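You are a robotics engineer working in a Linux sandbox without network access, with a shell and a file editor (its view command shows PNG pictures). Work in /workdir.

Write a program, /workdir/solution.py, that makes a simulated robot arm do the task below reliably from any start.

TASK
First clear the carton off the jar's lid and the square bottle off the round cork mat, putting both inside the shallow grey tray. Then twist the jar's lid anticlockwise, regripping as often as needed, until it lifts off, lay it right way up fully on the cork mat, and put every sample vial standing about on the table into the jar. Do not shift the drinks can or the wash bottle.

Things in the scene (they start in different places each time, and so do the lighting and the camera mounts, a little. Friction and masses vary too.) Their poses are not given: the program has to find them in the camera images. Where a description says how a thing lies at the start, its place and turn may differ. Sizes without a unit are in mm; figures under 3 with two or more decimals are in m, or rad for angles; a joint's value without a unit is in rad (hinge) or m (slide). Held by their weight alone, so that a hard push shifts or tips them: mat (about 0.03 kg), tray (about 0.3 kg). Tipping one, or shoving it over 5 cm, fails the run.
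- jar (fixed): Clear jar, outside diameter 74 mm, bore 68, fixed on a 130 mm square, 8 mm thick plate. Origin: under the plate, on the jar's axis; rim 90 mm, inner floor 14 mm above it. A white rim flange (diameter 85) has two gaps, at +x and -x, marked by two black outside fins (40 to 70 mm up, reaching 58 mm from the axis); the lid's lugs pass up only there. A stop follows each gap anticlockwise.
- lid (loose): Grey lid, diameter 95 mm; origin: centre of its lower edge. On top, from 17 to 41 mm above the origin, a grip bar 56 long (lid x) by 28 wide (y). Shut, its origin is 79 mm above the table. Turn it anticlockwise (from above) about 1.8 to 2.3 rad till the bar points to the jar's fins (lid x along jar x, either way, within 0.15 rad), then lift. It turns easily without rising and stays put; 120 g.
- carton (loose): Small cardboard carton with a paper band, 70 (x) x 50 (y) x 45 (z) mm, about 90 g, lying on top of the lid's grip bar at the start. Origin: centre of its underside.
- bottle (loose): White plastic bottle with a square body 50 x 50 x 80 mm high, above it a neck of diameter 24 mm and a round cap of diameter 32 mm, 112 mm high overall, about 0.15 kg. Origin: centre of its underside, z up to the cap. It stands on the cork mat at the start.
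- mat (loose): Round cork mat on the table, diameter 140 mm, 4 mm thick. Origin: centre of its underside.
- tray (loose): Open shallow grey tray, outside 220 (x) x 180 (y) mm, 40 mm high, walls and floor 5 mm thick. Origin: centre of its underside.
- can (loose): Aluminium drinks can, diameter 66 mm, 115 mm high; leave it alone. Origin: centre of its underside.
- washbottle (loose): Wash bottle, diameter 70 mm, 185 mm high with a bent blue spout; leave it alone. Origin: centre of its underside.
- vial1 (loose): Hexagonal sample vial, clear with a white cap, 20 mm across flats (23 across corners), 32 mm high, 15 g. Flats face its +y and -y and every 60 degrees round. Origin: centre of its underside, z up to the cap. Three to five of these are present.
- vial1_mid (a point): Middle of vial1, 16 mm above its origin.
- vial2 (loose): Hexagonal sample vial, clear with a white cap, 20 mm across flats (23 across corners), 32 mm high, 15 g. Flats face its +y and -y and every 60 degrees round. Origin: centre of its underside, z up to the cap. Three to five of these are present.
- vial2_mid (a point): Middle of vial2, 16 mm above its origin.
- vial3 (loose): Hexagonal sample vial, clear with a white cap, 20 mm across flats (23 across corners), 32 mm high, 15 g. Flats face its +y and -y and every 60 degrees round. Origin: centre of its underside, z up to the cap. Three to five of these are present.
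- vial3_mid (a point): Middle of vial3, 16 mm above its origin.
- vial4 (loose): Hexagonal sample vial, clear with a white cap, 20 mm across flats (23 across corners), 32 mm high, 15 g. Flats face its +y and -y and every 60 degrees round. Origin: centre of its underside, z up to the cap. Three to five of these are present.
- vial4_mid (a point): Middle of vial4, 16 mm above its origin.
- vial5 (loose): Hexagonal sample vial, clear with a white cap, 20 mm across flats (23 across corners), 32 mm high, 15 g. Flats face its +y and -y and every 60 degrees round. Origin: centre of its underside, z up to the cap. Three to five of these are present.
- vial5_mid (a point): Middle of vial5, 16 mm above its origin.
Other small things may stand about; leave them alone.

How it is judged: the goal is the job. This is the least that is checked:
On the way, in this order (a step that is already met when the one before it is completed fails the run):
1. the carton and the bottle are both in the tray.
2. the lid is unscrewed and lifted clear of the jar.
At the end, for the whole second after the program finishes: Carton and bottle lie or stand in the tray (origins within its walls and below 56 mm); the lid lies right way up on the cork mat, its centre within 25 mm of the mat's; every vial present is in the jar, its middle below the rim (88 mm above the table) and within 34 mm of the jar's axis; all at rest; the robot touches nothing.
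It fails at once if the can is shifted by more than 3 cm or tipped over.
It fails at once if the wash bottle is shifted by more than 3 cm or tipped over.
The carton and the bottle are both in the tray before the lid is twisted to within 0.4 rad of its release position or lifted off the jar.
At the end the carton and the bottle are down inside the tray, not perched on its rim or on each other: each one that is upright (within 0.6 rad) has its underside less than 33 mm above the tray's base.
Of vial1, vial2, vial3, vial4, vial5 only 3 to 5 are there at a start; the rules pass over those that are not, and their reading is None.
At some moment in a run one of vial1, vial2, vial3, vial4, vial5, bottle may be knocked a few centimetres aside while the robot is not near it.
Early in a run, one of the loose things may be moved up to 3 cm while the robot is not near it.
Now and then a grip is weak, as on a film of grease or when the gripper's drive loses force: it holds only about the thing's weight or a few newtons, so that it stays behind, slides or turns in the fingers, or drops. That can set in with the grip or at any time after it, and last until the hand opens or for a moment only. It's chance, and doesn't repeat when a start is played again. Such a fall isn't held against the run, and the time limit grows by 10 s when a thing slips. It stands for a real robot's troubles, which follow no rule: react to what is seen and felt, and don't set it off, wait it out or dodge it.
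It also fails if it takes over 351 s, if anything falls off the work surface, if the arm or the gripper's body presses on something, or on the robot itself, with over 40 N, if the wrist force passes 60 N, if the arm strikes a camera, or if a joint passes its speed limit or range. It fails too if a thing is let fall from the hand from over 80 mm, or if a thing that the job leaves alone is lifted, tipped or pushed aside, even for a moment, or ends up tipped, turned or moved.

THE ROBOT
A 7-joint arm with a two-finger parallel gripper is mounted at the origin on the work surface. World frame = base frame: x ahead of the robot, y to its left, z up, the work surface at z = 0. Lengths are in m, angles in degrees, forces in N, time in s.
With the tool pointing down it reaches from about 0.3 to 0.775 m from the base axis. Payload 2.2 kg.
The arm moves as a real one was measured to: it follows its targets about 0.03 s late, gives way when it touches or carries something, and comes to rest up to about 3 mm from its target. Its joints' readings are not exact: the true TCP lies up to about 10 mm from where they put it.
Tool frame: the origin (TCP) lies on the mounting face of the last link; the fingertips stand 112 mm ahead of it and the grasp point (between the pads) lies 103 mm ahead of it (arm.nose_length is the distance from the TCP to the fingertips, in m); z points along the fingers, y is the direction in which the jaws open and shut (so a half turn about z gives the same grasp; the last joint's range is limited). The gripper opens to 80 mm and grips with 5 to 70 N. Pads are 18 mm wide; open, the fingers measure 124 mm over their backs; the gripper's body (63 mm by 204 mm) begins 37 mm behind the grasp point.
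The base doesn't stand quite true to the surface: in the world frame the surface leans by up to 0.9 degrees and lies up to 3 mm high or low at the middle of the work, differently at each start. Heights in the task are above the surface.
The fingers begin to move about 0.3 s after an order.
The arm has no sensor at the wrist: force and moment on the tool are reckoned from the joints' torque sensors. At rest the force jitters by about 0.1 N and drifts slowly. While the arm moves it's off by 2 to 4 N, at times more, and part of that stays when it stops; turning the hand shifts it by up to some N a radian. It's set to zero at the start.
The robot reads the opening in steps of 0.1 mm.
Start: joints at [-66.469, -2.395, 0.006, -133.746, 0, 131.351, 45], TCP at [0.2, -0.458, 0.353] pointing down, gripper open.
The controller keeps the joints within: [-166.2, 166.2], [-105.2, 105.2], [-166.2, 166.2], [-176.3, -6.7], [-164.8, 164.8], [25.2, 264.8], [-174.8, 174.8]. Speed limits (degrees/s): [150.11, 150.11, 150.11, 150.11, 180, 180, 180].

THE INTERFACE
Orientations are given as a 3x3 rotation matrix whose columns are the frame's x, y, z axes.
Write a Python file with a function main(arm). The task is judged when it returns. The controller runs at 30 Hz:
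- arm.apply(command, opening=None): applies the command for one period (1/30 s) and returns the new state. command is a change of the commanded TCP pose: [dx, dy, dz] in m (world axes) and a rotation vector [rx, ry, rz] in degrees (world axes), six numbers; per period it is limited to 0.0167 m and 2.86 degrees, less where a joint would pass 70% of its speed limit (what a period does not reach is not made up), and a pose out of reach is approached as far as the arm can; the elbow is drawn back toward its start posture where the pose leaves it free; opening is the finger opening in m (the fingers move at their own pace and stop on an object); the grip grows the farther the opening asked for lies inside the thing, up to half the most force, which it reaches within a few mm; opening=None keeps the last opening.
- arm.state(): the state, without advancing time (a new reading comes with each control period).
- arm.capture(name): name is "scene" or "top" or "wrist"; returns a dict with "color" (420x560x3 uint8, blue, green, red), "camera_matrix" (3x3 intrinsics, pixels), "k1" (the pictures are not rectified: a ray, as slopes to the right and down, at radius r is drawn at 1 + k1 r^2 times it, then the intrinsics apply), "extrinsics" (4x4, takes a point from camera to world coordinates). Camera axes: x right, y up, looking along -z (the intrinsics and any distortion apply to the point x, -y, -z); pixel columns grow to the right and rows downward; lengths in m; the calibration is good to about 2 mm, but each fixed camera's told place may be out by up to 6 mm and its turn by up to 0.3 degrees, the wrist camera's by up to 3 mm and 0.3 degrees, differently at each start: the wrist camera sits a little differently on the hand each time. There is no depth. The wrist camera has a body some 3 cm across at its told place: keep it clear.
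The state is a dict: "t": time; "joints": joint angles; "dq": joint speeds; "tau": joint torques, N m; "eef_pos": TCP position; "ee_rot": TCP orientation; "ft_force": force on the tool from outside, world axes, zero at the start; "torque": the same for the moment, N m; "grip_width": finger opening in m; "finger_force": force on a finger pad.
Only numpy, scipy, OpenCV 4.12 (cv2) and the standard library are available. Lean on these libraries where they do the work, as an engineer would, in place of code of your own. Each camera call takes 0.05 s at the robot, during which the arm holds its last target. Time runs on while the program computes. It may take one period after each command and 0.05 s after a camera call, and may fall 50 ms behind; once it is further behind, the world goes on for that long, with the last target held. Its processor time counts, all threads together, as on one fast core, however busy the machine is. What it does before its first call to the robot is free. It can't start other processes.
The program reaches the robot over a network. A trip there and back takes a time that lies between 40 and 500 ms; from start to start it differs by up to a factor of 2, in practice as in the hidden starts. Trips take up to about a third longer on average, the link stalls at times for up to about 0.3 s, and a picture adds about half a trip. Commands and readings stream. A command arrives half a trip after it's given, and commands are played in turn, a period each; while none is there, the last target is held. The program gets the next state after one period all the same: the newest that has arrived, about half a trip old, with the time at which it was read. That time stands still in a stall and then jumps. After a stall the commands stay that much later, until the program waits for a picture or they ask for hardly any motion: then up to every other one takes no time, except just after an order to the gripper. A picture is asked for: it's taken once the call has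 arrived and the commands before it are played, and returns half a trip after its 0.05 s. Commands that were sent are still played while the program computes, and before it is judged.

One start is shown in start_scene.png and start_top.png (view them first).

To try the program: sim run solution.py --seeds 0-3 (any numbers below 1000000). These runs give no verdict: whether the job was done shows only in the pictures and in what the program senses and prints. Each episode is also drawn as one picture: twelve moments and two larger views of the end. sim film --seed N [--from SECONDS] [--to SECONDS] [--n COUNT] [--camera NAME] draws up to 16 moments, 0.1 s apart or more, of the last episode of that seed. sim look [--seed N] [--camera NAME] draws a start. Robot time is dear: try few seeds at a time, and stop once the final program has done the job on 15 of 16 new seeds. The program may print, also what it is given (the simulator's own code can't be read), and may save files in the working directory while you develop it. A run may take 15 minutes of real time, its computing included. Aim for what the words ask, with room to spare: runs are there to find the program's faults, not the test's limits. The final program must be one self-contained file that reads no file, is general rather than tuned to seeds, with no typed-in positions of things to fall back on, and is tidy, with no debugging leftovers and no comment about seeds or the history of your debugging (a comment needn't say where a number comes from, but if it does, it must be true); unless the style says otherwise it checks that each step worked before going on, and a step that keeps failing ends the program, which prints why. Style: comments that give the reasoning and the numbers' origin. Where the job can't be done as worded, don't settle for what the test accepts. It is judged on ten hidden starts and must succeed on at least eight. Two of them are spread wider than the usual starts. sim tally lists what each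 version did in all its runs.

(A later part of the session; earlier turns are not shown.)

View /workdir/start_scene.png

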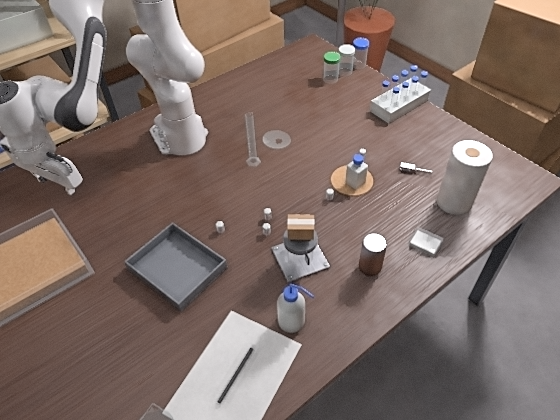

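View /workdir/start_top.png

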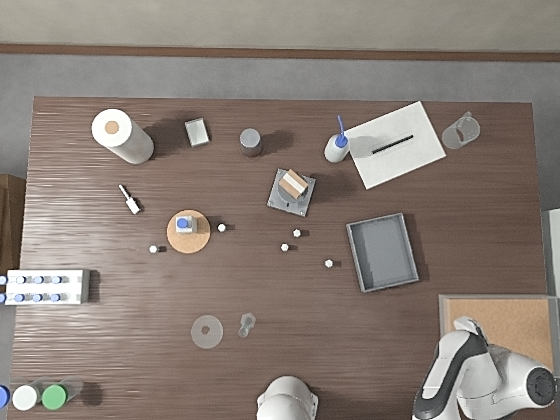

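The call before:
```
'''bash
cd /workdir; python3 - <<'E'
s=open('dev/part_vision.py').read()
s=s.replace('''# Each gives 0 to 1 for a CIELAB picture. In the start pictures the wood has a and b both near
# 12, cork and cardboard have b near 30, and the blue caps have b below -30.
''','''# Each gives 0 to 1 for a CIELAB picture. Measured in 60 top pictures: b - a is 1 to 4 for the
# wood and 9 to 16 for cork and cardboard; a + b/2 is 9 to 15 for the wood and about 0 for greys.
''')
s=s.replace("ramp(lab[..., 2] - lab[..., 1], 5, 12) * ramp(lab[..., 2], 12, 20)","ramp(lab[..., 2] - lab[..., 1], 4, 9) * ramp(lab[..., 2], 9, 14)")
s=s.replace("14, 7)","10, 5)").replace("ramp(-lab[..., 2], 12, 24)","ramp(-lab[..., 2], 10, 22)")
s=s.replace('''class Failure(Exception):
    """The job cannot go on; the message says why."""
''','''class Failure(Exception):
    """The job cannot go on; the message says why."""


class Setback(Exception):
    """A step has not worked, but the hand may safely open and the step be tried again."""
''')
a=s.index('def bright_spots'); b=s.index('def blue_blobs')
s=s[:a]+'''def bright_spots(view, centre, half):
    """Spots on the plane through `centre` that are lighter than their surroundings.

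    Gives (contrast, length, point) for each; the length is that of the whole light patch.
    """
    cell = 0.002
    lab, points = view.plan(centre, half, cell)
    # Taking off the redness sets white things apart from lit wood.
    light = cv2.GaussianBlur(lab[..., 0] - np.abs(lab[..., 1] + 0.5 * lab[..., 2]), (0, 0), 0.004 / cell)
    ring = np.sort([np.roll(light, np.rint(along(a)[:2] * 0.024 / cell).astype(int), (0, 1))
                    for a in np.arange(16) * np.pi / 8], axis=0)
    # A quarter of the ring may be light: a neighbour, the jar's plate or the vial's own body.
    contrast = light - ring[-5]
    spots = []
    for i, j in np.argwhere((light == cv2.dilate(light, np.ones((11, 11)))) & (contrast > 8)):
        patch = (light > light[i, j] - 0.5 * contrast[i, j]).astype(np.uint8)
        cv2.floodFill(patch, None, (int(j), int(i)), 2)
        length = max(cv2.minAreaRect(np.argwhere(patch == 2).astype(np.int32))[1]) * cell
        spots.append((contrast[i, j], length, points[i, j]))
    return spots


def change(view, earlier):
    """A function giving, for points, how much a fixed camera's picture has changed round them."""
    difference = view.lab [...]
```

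```text
0 0.83 3 3 3 [(27, 24), (48, 49), (59, 20), (59, 20), (67, 20)] wash 0.147 can 0.81 0.14 cap 0.023 r 0.62 0.67 vj 0.229
1 0.84 3 3 3 [(29, 44), (39, 50), (56, 18), (56, 20), (57, 18)] wash 0.229 can 0.77 0.18 cap 0.016 r 0.65 0.55 vj 0.188
2 0.75 3 3 3 [(60, 20), (62, 18), (63, 20)] wash 0.141 can 0.79 0.07 cap 0.029 r 0.51 0.69 vj 0.258
3 0.78 5 4 4 [(35, 28), (51, 18), (56, 18), (59, 18), (61, 18)] wash 0.131 can 0.77 0.08 cap 0.014 r 0.66 0.68 vj 0.197
4 0.88 3 3 1 [(34, 50), (37, 46), (53, 18), (57, 20), (61, 18)] wash 0.223 can 0.76 0.18 cap 0.019 r 0.68 0.54 vj 0.137
5 0.87 3 3 3 [(24, 28), (56, 50), (61, 18), (64, 20), (65, 18)] wash 0.296 can 0.78 0.18 cap 0.019 r 0.72 0.54 vj 0.106
6 0.82 5 5 3 [(30, 48), (31, 48), (41, 20), (45, 20), (52, 18), (53, 18), (55, 20)] wash 0.166 can 0.79 0.12 cap 0.009 r 0.68 0.64 vj 0.174
7 0.83 6 5 5 [(26, 35), (31, 21), (51, 20), (54, 20), (64, 20), (67, 20), (69, 20)] wash 0.266 can 0.81 0.12 cap 0.015 r 0.68 0.59 vj 0.148
8 0.89 3 3 3 [(25, 45), (26, 50), (65, 20), (66, 20), (66, 20)] wash 0.287 can 0.73 0.11 cap 0.024 r 0.61 0.56 vj 0.113
9 0.83 3 3 3 [(29, 32), (29, 50), (62, 20), (62, 20), (64, 18)] wash 0.157 can 0.75 0.14 cap 0.02 r 0.72 0.71 vj 0.228
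10 0.82 4 4 4 [(28, 32), (51, 21), (54, 18), (59, 18), (60, 18)] wash 0.167 can 0.76 0.14 cap 0.012 r 0.68 0.66 vj 0.207
11 0.84 6 5 3 [(32, 50), (35, 27), (48, 50), (53, 18), (55, 18), (59, 18), (59, 20), (60, 20)] wash 0.17 can 0.75 0.15 cap 0.018 r 0.56 0.57 vj 0.124
12 0.86 5 5 4 [(57, 18), (57, 20), (59, 20), (60, 20), (62, 20)] wash 0.206 can 0.74 0.12 cap 0.021 r 0.65 0.6 vj 0.159
13 0.82 4 4 4 [(26, 48), (31, 38), (32, 48), (54, 20), (56, 20), (59, 20), (60, 20)] wash 0.129 can 0.79 0.12 cap 0.027 r 0.64 0.72 vj 0.238
14 0.78 5 5 4 [(28, 50), (49, 50), (59, 18), (60, 20), (61, 18), (62, 20), (63, 20)] wash 0.157 can 0.77 0.16 cap 0.02 r 0.54 0.68 vj 0.137
15 0.84 6 5 3 [(32, 18), (34, 49), (55, 46), (58, 18), (60, 18), (60, 20), (62, 20), (63, 18)] wash 0.195 can 0.78 0.14 cap 0.025 r 0.54 0.6 vj 0.146
16 0.83 4 4 0 [(30, 27), (30, 50), (55, 48), (60, 20), (61, 18), (62, 18), (67, 20)] wash 0.142 can 0.75 0.2 cap 0.007 r 0.7 0.67 vj 0.249
17 0.71 4 4 0 [(24, 47), (26, 45), (39, 16), (43, 45), (47, 18), (55, 16), (56, 18)] wash 0.133 can 0.74 0.11 cap 0.017 r 0.49 0.61 vj 0.175
18 0.81 3 3 0 [(41, 48), (42, 48), (47, 49), (58, 18), (59, 18), (61, 18)] wash 0.29 can 0.76 0.16 cap 0.007 r 0.53 0.62 vj 0.136
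19 0.9 4 3 0 [(33, 24), (43, 49), (50, 18), (57, 20), (61, 20)] wash 0.293 can 0.8 0.18 cap 0.023 r 0.62 0.5 vj 0.13
20 0.89 4 4 0 [(27, 36), (51, 18), (53, 20), (60, 18), (63, 20)] wash 0.255 can 0.76 0.1 cap 0.009 r 0.72 0.52 vj 0.114
21 0.85 3 3 0 [(25, 24), (28, 47), (30, 48), (56, 18), (57, 18), (59, 18)] wash 0.234 can 0.82 0.08 cap 0.032 r 0.6 0.53 vj 0.142
22 0.84 5 5 0 [(28, 23), (54, 18), (58, 18), (59, 18), (60, 19), (63, 18)] wash 0.208 can 0.72 0.16 cap 0.03 r 0.67 0.55 vj 0.147
23 0.86 4 4 0 [(29, 20), (39, 18), (55, 18), (57, 18), (58, 18)] wash 0.261 can 0.73 0.14 cap 0.02 r 0.61 0.54 vj 0.104
24 0.8 5 5 0 [(30, 49), (47, 45), (60, 18), (65, 18), (65, 20), (68, 20), (69, 18)] wash 0.176 can 0.73 0.17 cap 0.023 r 0.51 0.69 vj 0.16
25 0.84 6 5 0 [(30, 30), (54, 48), (58, 18), (59, 20), (60, 18), (60, 20), (61, 20)] wash 0.184 can 0.79 0.14 cap 0.024 r 0.6 0.67 vj 0.15
26 0.83 5 5 0 [(26, 50), (42, 48), (54, 20), (58, 20), (59, 20), (62, 18), (62, 18)] wash 0.24 can 0.78 0.18 cap 0.025 r 0.62 0.58 vj 0.123
27 0.84 3 3 0 [(46, 48), (53, 18), (55, 18), (56, 20)] wash 0.291 can 0.82 0.07 cap 0.009 r 0.48 0.52 vj 0.107
28 0.84 4 4 0 [(44, 18), (49, 18), (57, 18), (58, 20)] wash 0.159 can 0.78 0.18 cap 0.014 r 0.61 0.71 vj 0.17
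29 0.79 5 5 0 [(32, 50), (46, 48), (52, 18), (56, 18), (60, 18), (60, 18), (66, 18)] wash 0.128 can 0.77 0.11 cap 0.007 r 0.62 0.71 vj 0.198
30 0.79 3 3 0 [(28, 42), (29, 46), (35, 49), (59, 18), (61, 18), (62, 20)] wash 0.14 can 0.82 0.13 cap 0.015 r 0.57 0.71 vj 0.213
31 0.8 5 5 0 [(57, 20), (57, 20), (64, 18), (66, 18), (67, 20)] wash 0.143 can 0.78 0.08 cap 0.025 r 0.6 0.69 vj 0.223
32 0.85 5 5 0 [(26, 49), (42, 16), (49, 50), (55, 18), (55, 18), (57, 18), (57, 18)] wash 0.227 can 0.81 0.18 cap 0.005 r 0.6 0.67 vj 0.157
33 0.82 5 5 0 [(31, 49), (48, 16), (51, 45), (56, 18), (58, 18), (59, 18), (60, 18)] wash 0.16 can 0.77 0.11 cap 0.014 r 0.66 0.59 vj 0.122
34 0.85 5 5 0 [(27, 20), (45, 18), (49, 18), (55, 18), (55, 20), (55, 50), (57, 20)] wash 0.26 can 0.8 0.17 cap 0.014 r 0.69 0.54 vj 0.13
35 0.81 4 4 0 [(54, 18), (56, 20), (57, 18), (62, 20)] wash 0.147 can 0.75 0.16 cap 0.026 r 0.63 0.69 vj 0.163
36 0.85 4 4 0 [(50, 48), (53, 18), (62, 20), (63, 20), (65, 20)] wash 0.256 can 0.81 0.1 cap 0.017 r 0.63 0.63 vj 0.234
37 0.79 4 4 0 [(57, 20), (65, 18), (65, 18), (66, 20)] wash 0.164 can 0.74 0.17 cap 0.007 r 0.62 0.71 vj 0.187
38 0.78 3 3 0 [(29, 50), (53, 20), (54, 18), (57, 20)] wash 0.158 can 0.76 0.11 cap 0.027 r 0.61 0.69 vj 0.22
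39 0.85 5 4 0 [(29, 26), (31, 30), (44, 49), (53, 18), (53, 20), (66, 18), (69, 20)] wash 0.259 can 0.76 0.09 cap 0.019 r 0.6 0.59 vj 0.125
40 0.8 4 4 0 [(57, 18), (61, 18), (62, 20), (67, 20)] wash 0.199 can 0.81 0.1 cap 0.018 r 0.61 0.67 vj 0.145
41 0.85 3 3 0 [(27, 20), (50, 18), (55, 18), (57, 19)] wash 0.306 can 0.77 0.15 cap 0.009 r 0.66 0.53 vj 0.126
42 0.86 3 3 0 [(54, 18), (56, 20), (58, 18)] wash 0.237 can 0.75 0.11 cap 0.034 r 0.71 0.6 vj 0.123
43 0.8 4 3 0 [(31, 24), (53, 20), (60, 18), (61, 18)] wash 0.201 can 0.75 0.1 cap 0.024 r 0.59 0.63 vj 0.181
44 0.86 5 4 0 [(33, 20), (34, 49), (52, 50), (58, 21), (61, 20), (65, 18), (68, 20)] wash 0.283 can 0.8 0.17 cap 0.021 r 0.47 0.53 vj 0.102
45 0.76 5 5 0 [(59, 18), (59, 18), (59, 18), (59, 20), (61, 20)] wash 0.146 can 0.76 0.16 cap 0.018 r 0.65 0.7 vj 0.239
46 0.86 4 4 0 [(27, 22), (27, 34), (54, 20), (55, 20), (60, 18), (62, 20)] wash 0.134 can 0.79 0.12 cap 0.006 r 0.49 0.61 vj 0.113
47 0.82 6 5 0 [(32, 30), (32, 48), (46, 44), (50, 18), (57, 18), (59, 18), (59, 18), (60, 18)] wash 0.264 can 0.79 0.12 cap 0.026 r 0.54 0.62 vj 0.125
48 0.82 3 3 0 [(24, 22), (28, 49), (41, 45), (49, 18), (57, 20), (60, 20)] wash 0.292 can 0.78 0.16 cap 0.022 r 0.67 0.5 vj 0.166
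49 0.86 7 5 0 [(32, 31), (34, 34), (51, 50), (58, 20), (61, 18), (62, 18), (62, 20), (67, 21)] wash 0.298 can 0.78 0.13 cap 0.036 r 0.66 0.53 vj 0.14
50 0.89 5 5 0 [(52, 20), (57, 18), (60, 18), (64, 20), (64, 20)] wash 0.247 can 0.79 0.09 cap 0.02 r 0.69 0.61 vj 0.141
51 0.83 3 3 0 [(53, 49), (56, 18), (58, 20), (59, 18)] wash 0.201 can 0.79 0.14 cap 0.021 r 0.64 0.71 vj 0.16
52 0.85 3 3 0 [(25, 23), (39, 48), (47, 18), (53, 18), (58, 18)] wash 0.158 can 0.83 -0.0 cap 0.02 r 0.7 0.68 vj 0.227
53 0.89 5 5 0 [(27, 25), (50, 20), (53, 20), (55, 18), (57, 20), (59, 18)] wash 0.251 can 0.79 0.11 cap 0.006 r 0.68 0.56 vj 0.146
54 0.81 4 4 0 [(41, 48), (58, 18), (62, 18), (62, 20), (63, 18)] wash 0.197 can 0.8 0.07 cap 0.019 r 0.72 0.62 vj 0.17
55 0.86 5 5 0 [(35, 38), (55, 20), (57, 20), (58, 18), (58, 20), (60, 18)] wash 0.209 can 0.77 0.16 cap 0.023 r 0.55 0.56 vj 0.112
56 0.84 6 5 0 [(32, 32), (54, 20), (57, 20), (59, 18), (63, 20), (63, 20)] wash 0.209 can 0.82 0.1 cap 0.01 r 0.68 0.64 vj 0.225
57 0.84 3 3 0 [(24, 49), (27, 47), (28, 48), (31, 45), (53, 48), (59, 20), (60, 18), (61, 18)] wash 0.172 can 0.79 0.17 cap 0.026 r 0.65 0.72 vj 0.224
58 0.86 5 5 0 [(27, 49), (29, 49), (31, 48), (53, 20), (55, 20), (56, 18), (57, 20), (58, 20)] wash 0.374 can 0.84 0.16 cap 0.009 r 0.74 0.55 vj 0.121
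59 0.89 5 5 0 [(27, 35), (49, 20), (50, 20), (57, 18), (59, 18), (65, 20)] wash 0.21 can 0.8 0.13 cap 0.027 r 0.62 0.63 vj 0.168
60 0.87 4 4 0 [(50, 18), (54, 18), (55, 18), (58, 20)] wash 0.259 can 0.79 0.14 cap 0.007 r 0.59 0.58 vj 0.161
61 0.87 4 4 0 [(30, 50), (47, 20), (49, 48), (51, 20), (58, 18), (63, 20)] wash 0.297 can 0.82 0.12 cap 0.02 r 0.58 0.5 vj 0.126
62 0.89 3 3 0 [(60, 18), (61, 18), (61, 20)] wash 0.263 can 0.82 0.11 cap 0.027 r 0.64 0.63 vj 0.192
63 0.79 5 5 0 [(26, 28), (29, 46), (32, 47), (49, 18), (54, 20), (56, 18), (56, 20), (58, 18)] wash 0.241 can 0.79 0.08 cap 0.018 r 0.72 0.65 vj 0.13
64 0.85 6 5 0 [(38, 24), (60, 18), (60, 18), (61, 18), (61, 20), (61, 49), (63, 18)] wash 0.255 can 0.77 0.15 cap 0.023 r 0.63 0.64 vj 0.139
65 0.88 4 4 0 [(57, 18), (64, 20), (67, 20), (68, 18)] wash 0.328 can 0.71 0.12 cap 0.032 r 0.53 0.52 vj 0.11
66 0.83 3 3 0 [(29, 49), (47, 47), (55, 18), (61, 18), (62, 18)] wash 0.151 can 0.78 0.13 cap 0.003 r 0.69 0.71 vj 0.167
67 0.82 3 3 0 [(31, 50), (59, 18), (63, 20), (65, 20)] wash 0.169 can 0.8 0.09 cap 0.025 r 0.66 0.59 vj 0.174
68 0.84 6 5 0 [(35, 24), (49, 46), (54, 18), (60, 18), (61, 18), (62, 18), (65, 18)] wash 0.175 can 0.81 0.11 cap 0.01 r 0.6 0.62 vj 0.147
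69 0.85 3 3 0 [(29, 41), (31, 48), (32, 49), (54, 18), (55, 18), (56, 18)] wash 0.242 can 0.76 0.14 cap 0.028 r 0.66 0.58 vj 0.118
70 0.85 4 3 0 [(30, 21), (48, 48), (49, 18), (56, 20), (57, 20)] wash 0.232 can 0.82 0.12 cap 0.015 r 0.66 0.62 vj 0.155
71 0.8 3 3 0 [(51, 20), (52, 20), (54, 18)] wash 0.204 can 0.72 0.18 cap 0.014 r 0.56 0.58 vj 0.168
72 0.78 4 4 0 [(29, 48), (38, 50), (47, 18), (53, 18), (53, 18), (56, 18)] wash 0.221 can 0.79 0.14 cap 0.025 r 0.64 0.65 vj 0.149
73 0.84 3 3 0 [(56, 18), (56, 20), (59, 20)] wash 0.23 can 0.82 0.17 cap 0.03 r 0.67 0.64 vj 0.207
74 0.87 4 4 0 [(25, 35), (61, 18), (63, 18), (63, 20), (67, 20)] wash 0.179 can 0.75 0.09 cap 0.015 r 0.63 0.61 vj 0.167
75 0.69 5 5 0 [(52, 18), (55, 48), (56, 18), (60, 18), (60, 20), (62, 18)] wash 0.16 can 0.74 0.11 cap 0.021 r 0.65 0.68 vj 0.169
76 0.84 3 3 0 [(30, 48), (60, 18), (60, 20), (63, 18)] wash 0.183 can 0.77 0.13 cap 0.006 r 0.54 0.65 vj 0.136
77 0.82 3 3 0 [(26, 22), (33, 48), (47, 45), (48, 18), (56, 18), (62, 20)] wash 0.164 can 0.76 0.14 cap 0.005 r 0.67 0.68 vj 0.129
78 0.89 4 3 0 [(32, 22), (50, 20), (54, 18), (58, 20)] wash 0.255 can 0.82 0.13 cap 0.009 r 0.53 0.62 vj 0.207
79 0.82 3 3 0 [(25, 48), (51, 18), (55, 20), (55, 50), (56, 20)] wash 0.271 can 0.78 0.19 cap 0.006 r 0.56 0.56 vj 0.137
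80 0.84 4 4 0 [(45, 46), (51, 20), (60, 18), (60, 20), (62, 20)] wash 0.147 can 0.83 0.12 cap 0.011 r 0.56 0.72 vj 0.168
81 0.87 5 5 0 [(49, 48), (52, 18), (52, 18), (53, 18), (53, 20), (54, 18)] wash 0.309 can 0.76 0.08 cap 0.019 r 0.61 0.51 vj 0.141
82 0.87 6 5 0 [(36, 24), (54, 20), (56, 18), (59, 18), (61, 18), (62, 18)] wash 0.183 can 0.78 0.12 cap 0.017 r 0.58 0.61 vj 0.143
83 0.8 5 5 0 [(42, 47), (43, 18), (44, 18), (55, 20), (56, 18), (57, 18)] wash 0.132 can 0.82 0.1 cap 0.02 r 0.64 0.72 vj 0.177
84 0.85 4 4 0 [(53, 18), (53, 18), (53, 18), (60, 20)] wash 0.237 can 0.74 0.09 cap 0.025 r 0.7 0.55 vj 0.144
85 0.79 6 5 0 [(30, 22), (49, 18), (56, 18), (57, 18), (59, 18), (60, 18)] wash 0.237 can 0.79 0.17 cap 0.004 r 0.47 0.64 vj 0.126
86 0.85 5 5 0 [(29, 50), (31, 50), (48, 50), (56, 20), (56, 20), (59, 20), (60, 18), (62, 20)] wash 0.254 can 0.76 0.16 cap 0.023 r 0.66 0.55 vj 0.133
87 0.87 4 4 0 [(27, 49), (28, 49), (55, 18), (59, 20), (59, 20), (63, 18)] wash 0.312 can 0.77 0.17 cap 0.018 r 0.62 0.53 vj 0.172
88 0.79 4 4 0 [(30, 31), (42, 46), (56, 18), (56, 20), (58, 18), (60, 20)] wash 0.202 can 0.81 0.12 cap 0.015 r 0.59 0.7 vj 0.177
89 0.83 5 5 0 [(31, 48), (52, 50), (63, 20), (63, 20), (64, 18), (65, 20), (66, 18)] wash 0.176 can 0.73 0.16 cap 0.019 r 0.54 0.58 vj 0.134
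90 0.86 3 3 0 [(49, 18), (57, 20), (58, 18)] wash 0.205 can 0.77 0.12 cap 0.02 r 0.69 0.61 vj 0.132
91 0.83 5 5 0 [(46, 46), (57, 18), (58, 18), (58, 18), (58, 20), (59, 18)] wash 0.269 can 0.8 0.1 cap 0.019 r 0.65 0.52 vj 0.141
92 0.87 3 3 0 [(52, 20), (57, 20), (58, 20)] wash 0.189 can 0.79 0.17 cap 0.015 r 0.68 0.62 vj 0.17
93 0.87 6 4 0 [(31, 35), (32, 29), (43, 49), (53, 18), (54, 18), (57, 18), (58, 20)] wash 0.211 can 0.79 0.12 cap 0.021 r 0.57 0.55 vj 0.167
94 0.86 4 3 0 [(31, 28), (58, 20), (60, 18), (61, 20)] wash 0.215 can 0.78 0.16 cap 0.002 r 0.52 0.63 vj 0.239
95 0.84 5 5 0 [(24, 26), (30, 49), (62, 18), (66, 18), (66, 18), (67, 20), (67, 22)] wash 0.165 can 0.84 0.09 cap 0.011 r 0.51 0.69 vj 0.206
96 0.83 4 3 0 [(31, 23), (43, 47), (54, 18), (60, 18), (62, 19)] wash 0.276 can 0.8 0.14 cap 0.014 r 0.67 0.68 vj 0.165
97 0.83 4 4 0 [(49, 18), (55, 20), (57, 20), (58, 20)] wash 0.253 can 0.8 0.19 cap 0.017 r 0.7 0.57 vj 0.139
98 0.82 5 5 0 [(56, 18), (56, 18), (58, 18), (58, 20), (59, 20)] wash 0.189 can 0.78 0.09 cap 0.016 r 0.5 0.61 vj 0.13
99 0.86 4 4 0 [(25, 45), (56, 18), (62, 18), (64, 18), (65, 20)] wash 0.217 can 0.76 0.14 cap 0.024 r 0.5 0.59 vj 0.14
100 0.8 5 5 0 [(54, 20), (55, 18), (56, 18), (56, 18), (56, 20)] wash 0.21 can 0.82 0.13 cap 0.014 r 0.68 0.59 vj 0.145
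101 0.82 3 3 0 [(49, 49), (57, 18), (62, 20), (64, 18)] wash 0.153 can 0.74 0.16 cap 0.015 r 0.59 0.71 vj 0.184
102 0.84 6 5 0 [(31, 26), (40, 47), (47, 18), (57, 18), (58, 18), (60, 18), (61, 20)] wash 0.295 can 0.79 0.13 cap 0.03 r 0.59 0.56 vj 0.13
103 0.88 4 4 0 [(57, 18), (58, 20), (62, 18), (63, 20)] wash 0.328 can 0.78 0.1 cap 0.019 r 0.63 0.53 vj 0.126
104 0.84 4 4 0 [(25, 32), (35, 49), (44, 18), (51, 18), (56, 18), (58, 18)] wash 0.286 can 0.77 0.13 cap 0.029 r 0.58 0.62 vj 0.173
105 0.86 5 5 0 [(27, 24), (30, 26), (46, 45), (53, 18), (53, 18), (54, 18), (54, 20), (55, 20)] wash 0.334 can 0.8 0.13 cap 0.021 r 0.66 0.51 vj 0.114
106 0.73 5 5 0 [(27, 33), (29, 24), (56, 49), (60, 18), (62, 18), (64, 18), (64, 18), (64, 18)] wash 0.124 can 0.81 0.16 cap 0.023 r 0.63 0.71 vj 0.202
107 0.84 5 4 0 [(31, 27), (55, 20), (58, 20), (63, 18), (64, 18)] wash 0.329 can 0.79 0.1 cap 0.02 r 0.63 0.56 vj 0.126
108 0.84 5 5 0 [(24, 32), (26, 49), (27, 49), (44, 46), (55, 18), (59, 18), (61, 20), (62, 18), (62, 20)] wash 0.271 can 0.74 0.16 cap 0.02 r 0.64 0.62 vj 0.12
109 0.87 3 3 0 [(26, 48), (39, 47), (54, 18), (56, 18), (59, 18)] wash 0.298 can 0.79 0.15 cap 0.017 r 0.57 0.56 vj 0.125
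110 0.78 4 4 0 [(28, 22), (33, 49), (48, 18), (58, 19), (62, 18), (64, 20)] wash 0.182 can 0.77 0.19 cap 0.016 r 0.6 0.64 vj 0.157
111 0.86 3 3 0 [(29, 49), (53, 18), (58, 18), (60, 20)] wash 0.172 can 0.74 0.14 cap 0.014 r 0.63 0.65 vj 0.211
112 0.84 5 4 0 [(34, 27), (46, 50), (58, 20), (60, 20), (62, 20), (66, 18)] wash 0.326 can 0.8 0.16 cap 0.024 r 0.68 0.54 vj 0.132
113 0.81 4 3 0 [(30, 50), (32, 24), (37, 45), (54, 18), (56, 20), (56, 20)] wash 0.295 can 0.79 0.12 cap 0.01 r 0.63 0.54 vj 0.108
114 0.84 4 4 0 [(25, 49), (33, 48), (38, 41), (47, 46), (57, 20), (59, 18), (59, 18), (59, 18)] wash 0.215 can 0.77 0.17 cap 0.025 r 0.52 0.57 vj 0.171
115 0.84 4 3 0 [(33, 21), (36, 37), (55, 18), (59, 18), (63, 18)] wash 0.2 can 0.81 0.13 cap 0.009 r 0.67 0.6 vj 0.164
116 0.81 5 5 0 [(25, 48), (31, 48), (53, 18), (53, 18), (56, 18), (58, 18), (60, 18)] wash 0.188 can 0.82 0.16 cap 0.019 r 0.51 0.7 vj 0.121
117 0.84 4 4 0 [(35, 50), (39, 50), (46, 48), (53, 20), (61, 20), (62, 18), (64, 18)] wash 0.16 can 0.8 0.14 cap 0.017 r 0.69 0.59 vj 0.166
118 0.83 3 3 0 [(25, 28), (52, 18), (58, 18), (60, 20)] wash 0.208 can 0.81 0.13 cap 0.02 r 0.71 0.64 vj 0.126
119 0.81 5 5 0 [(51, 50), (52, 18), (56, 18), (61, 18), (63, 18), (69, 20)] wash 0.357 can 0.8 0.16 cap 0.005 r 0.67 0.53 vj 0.122
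```

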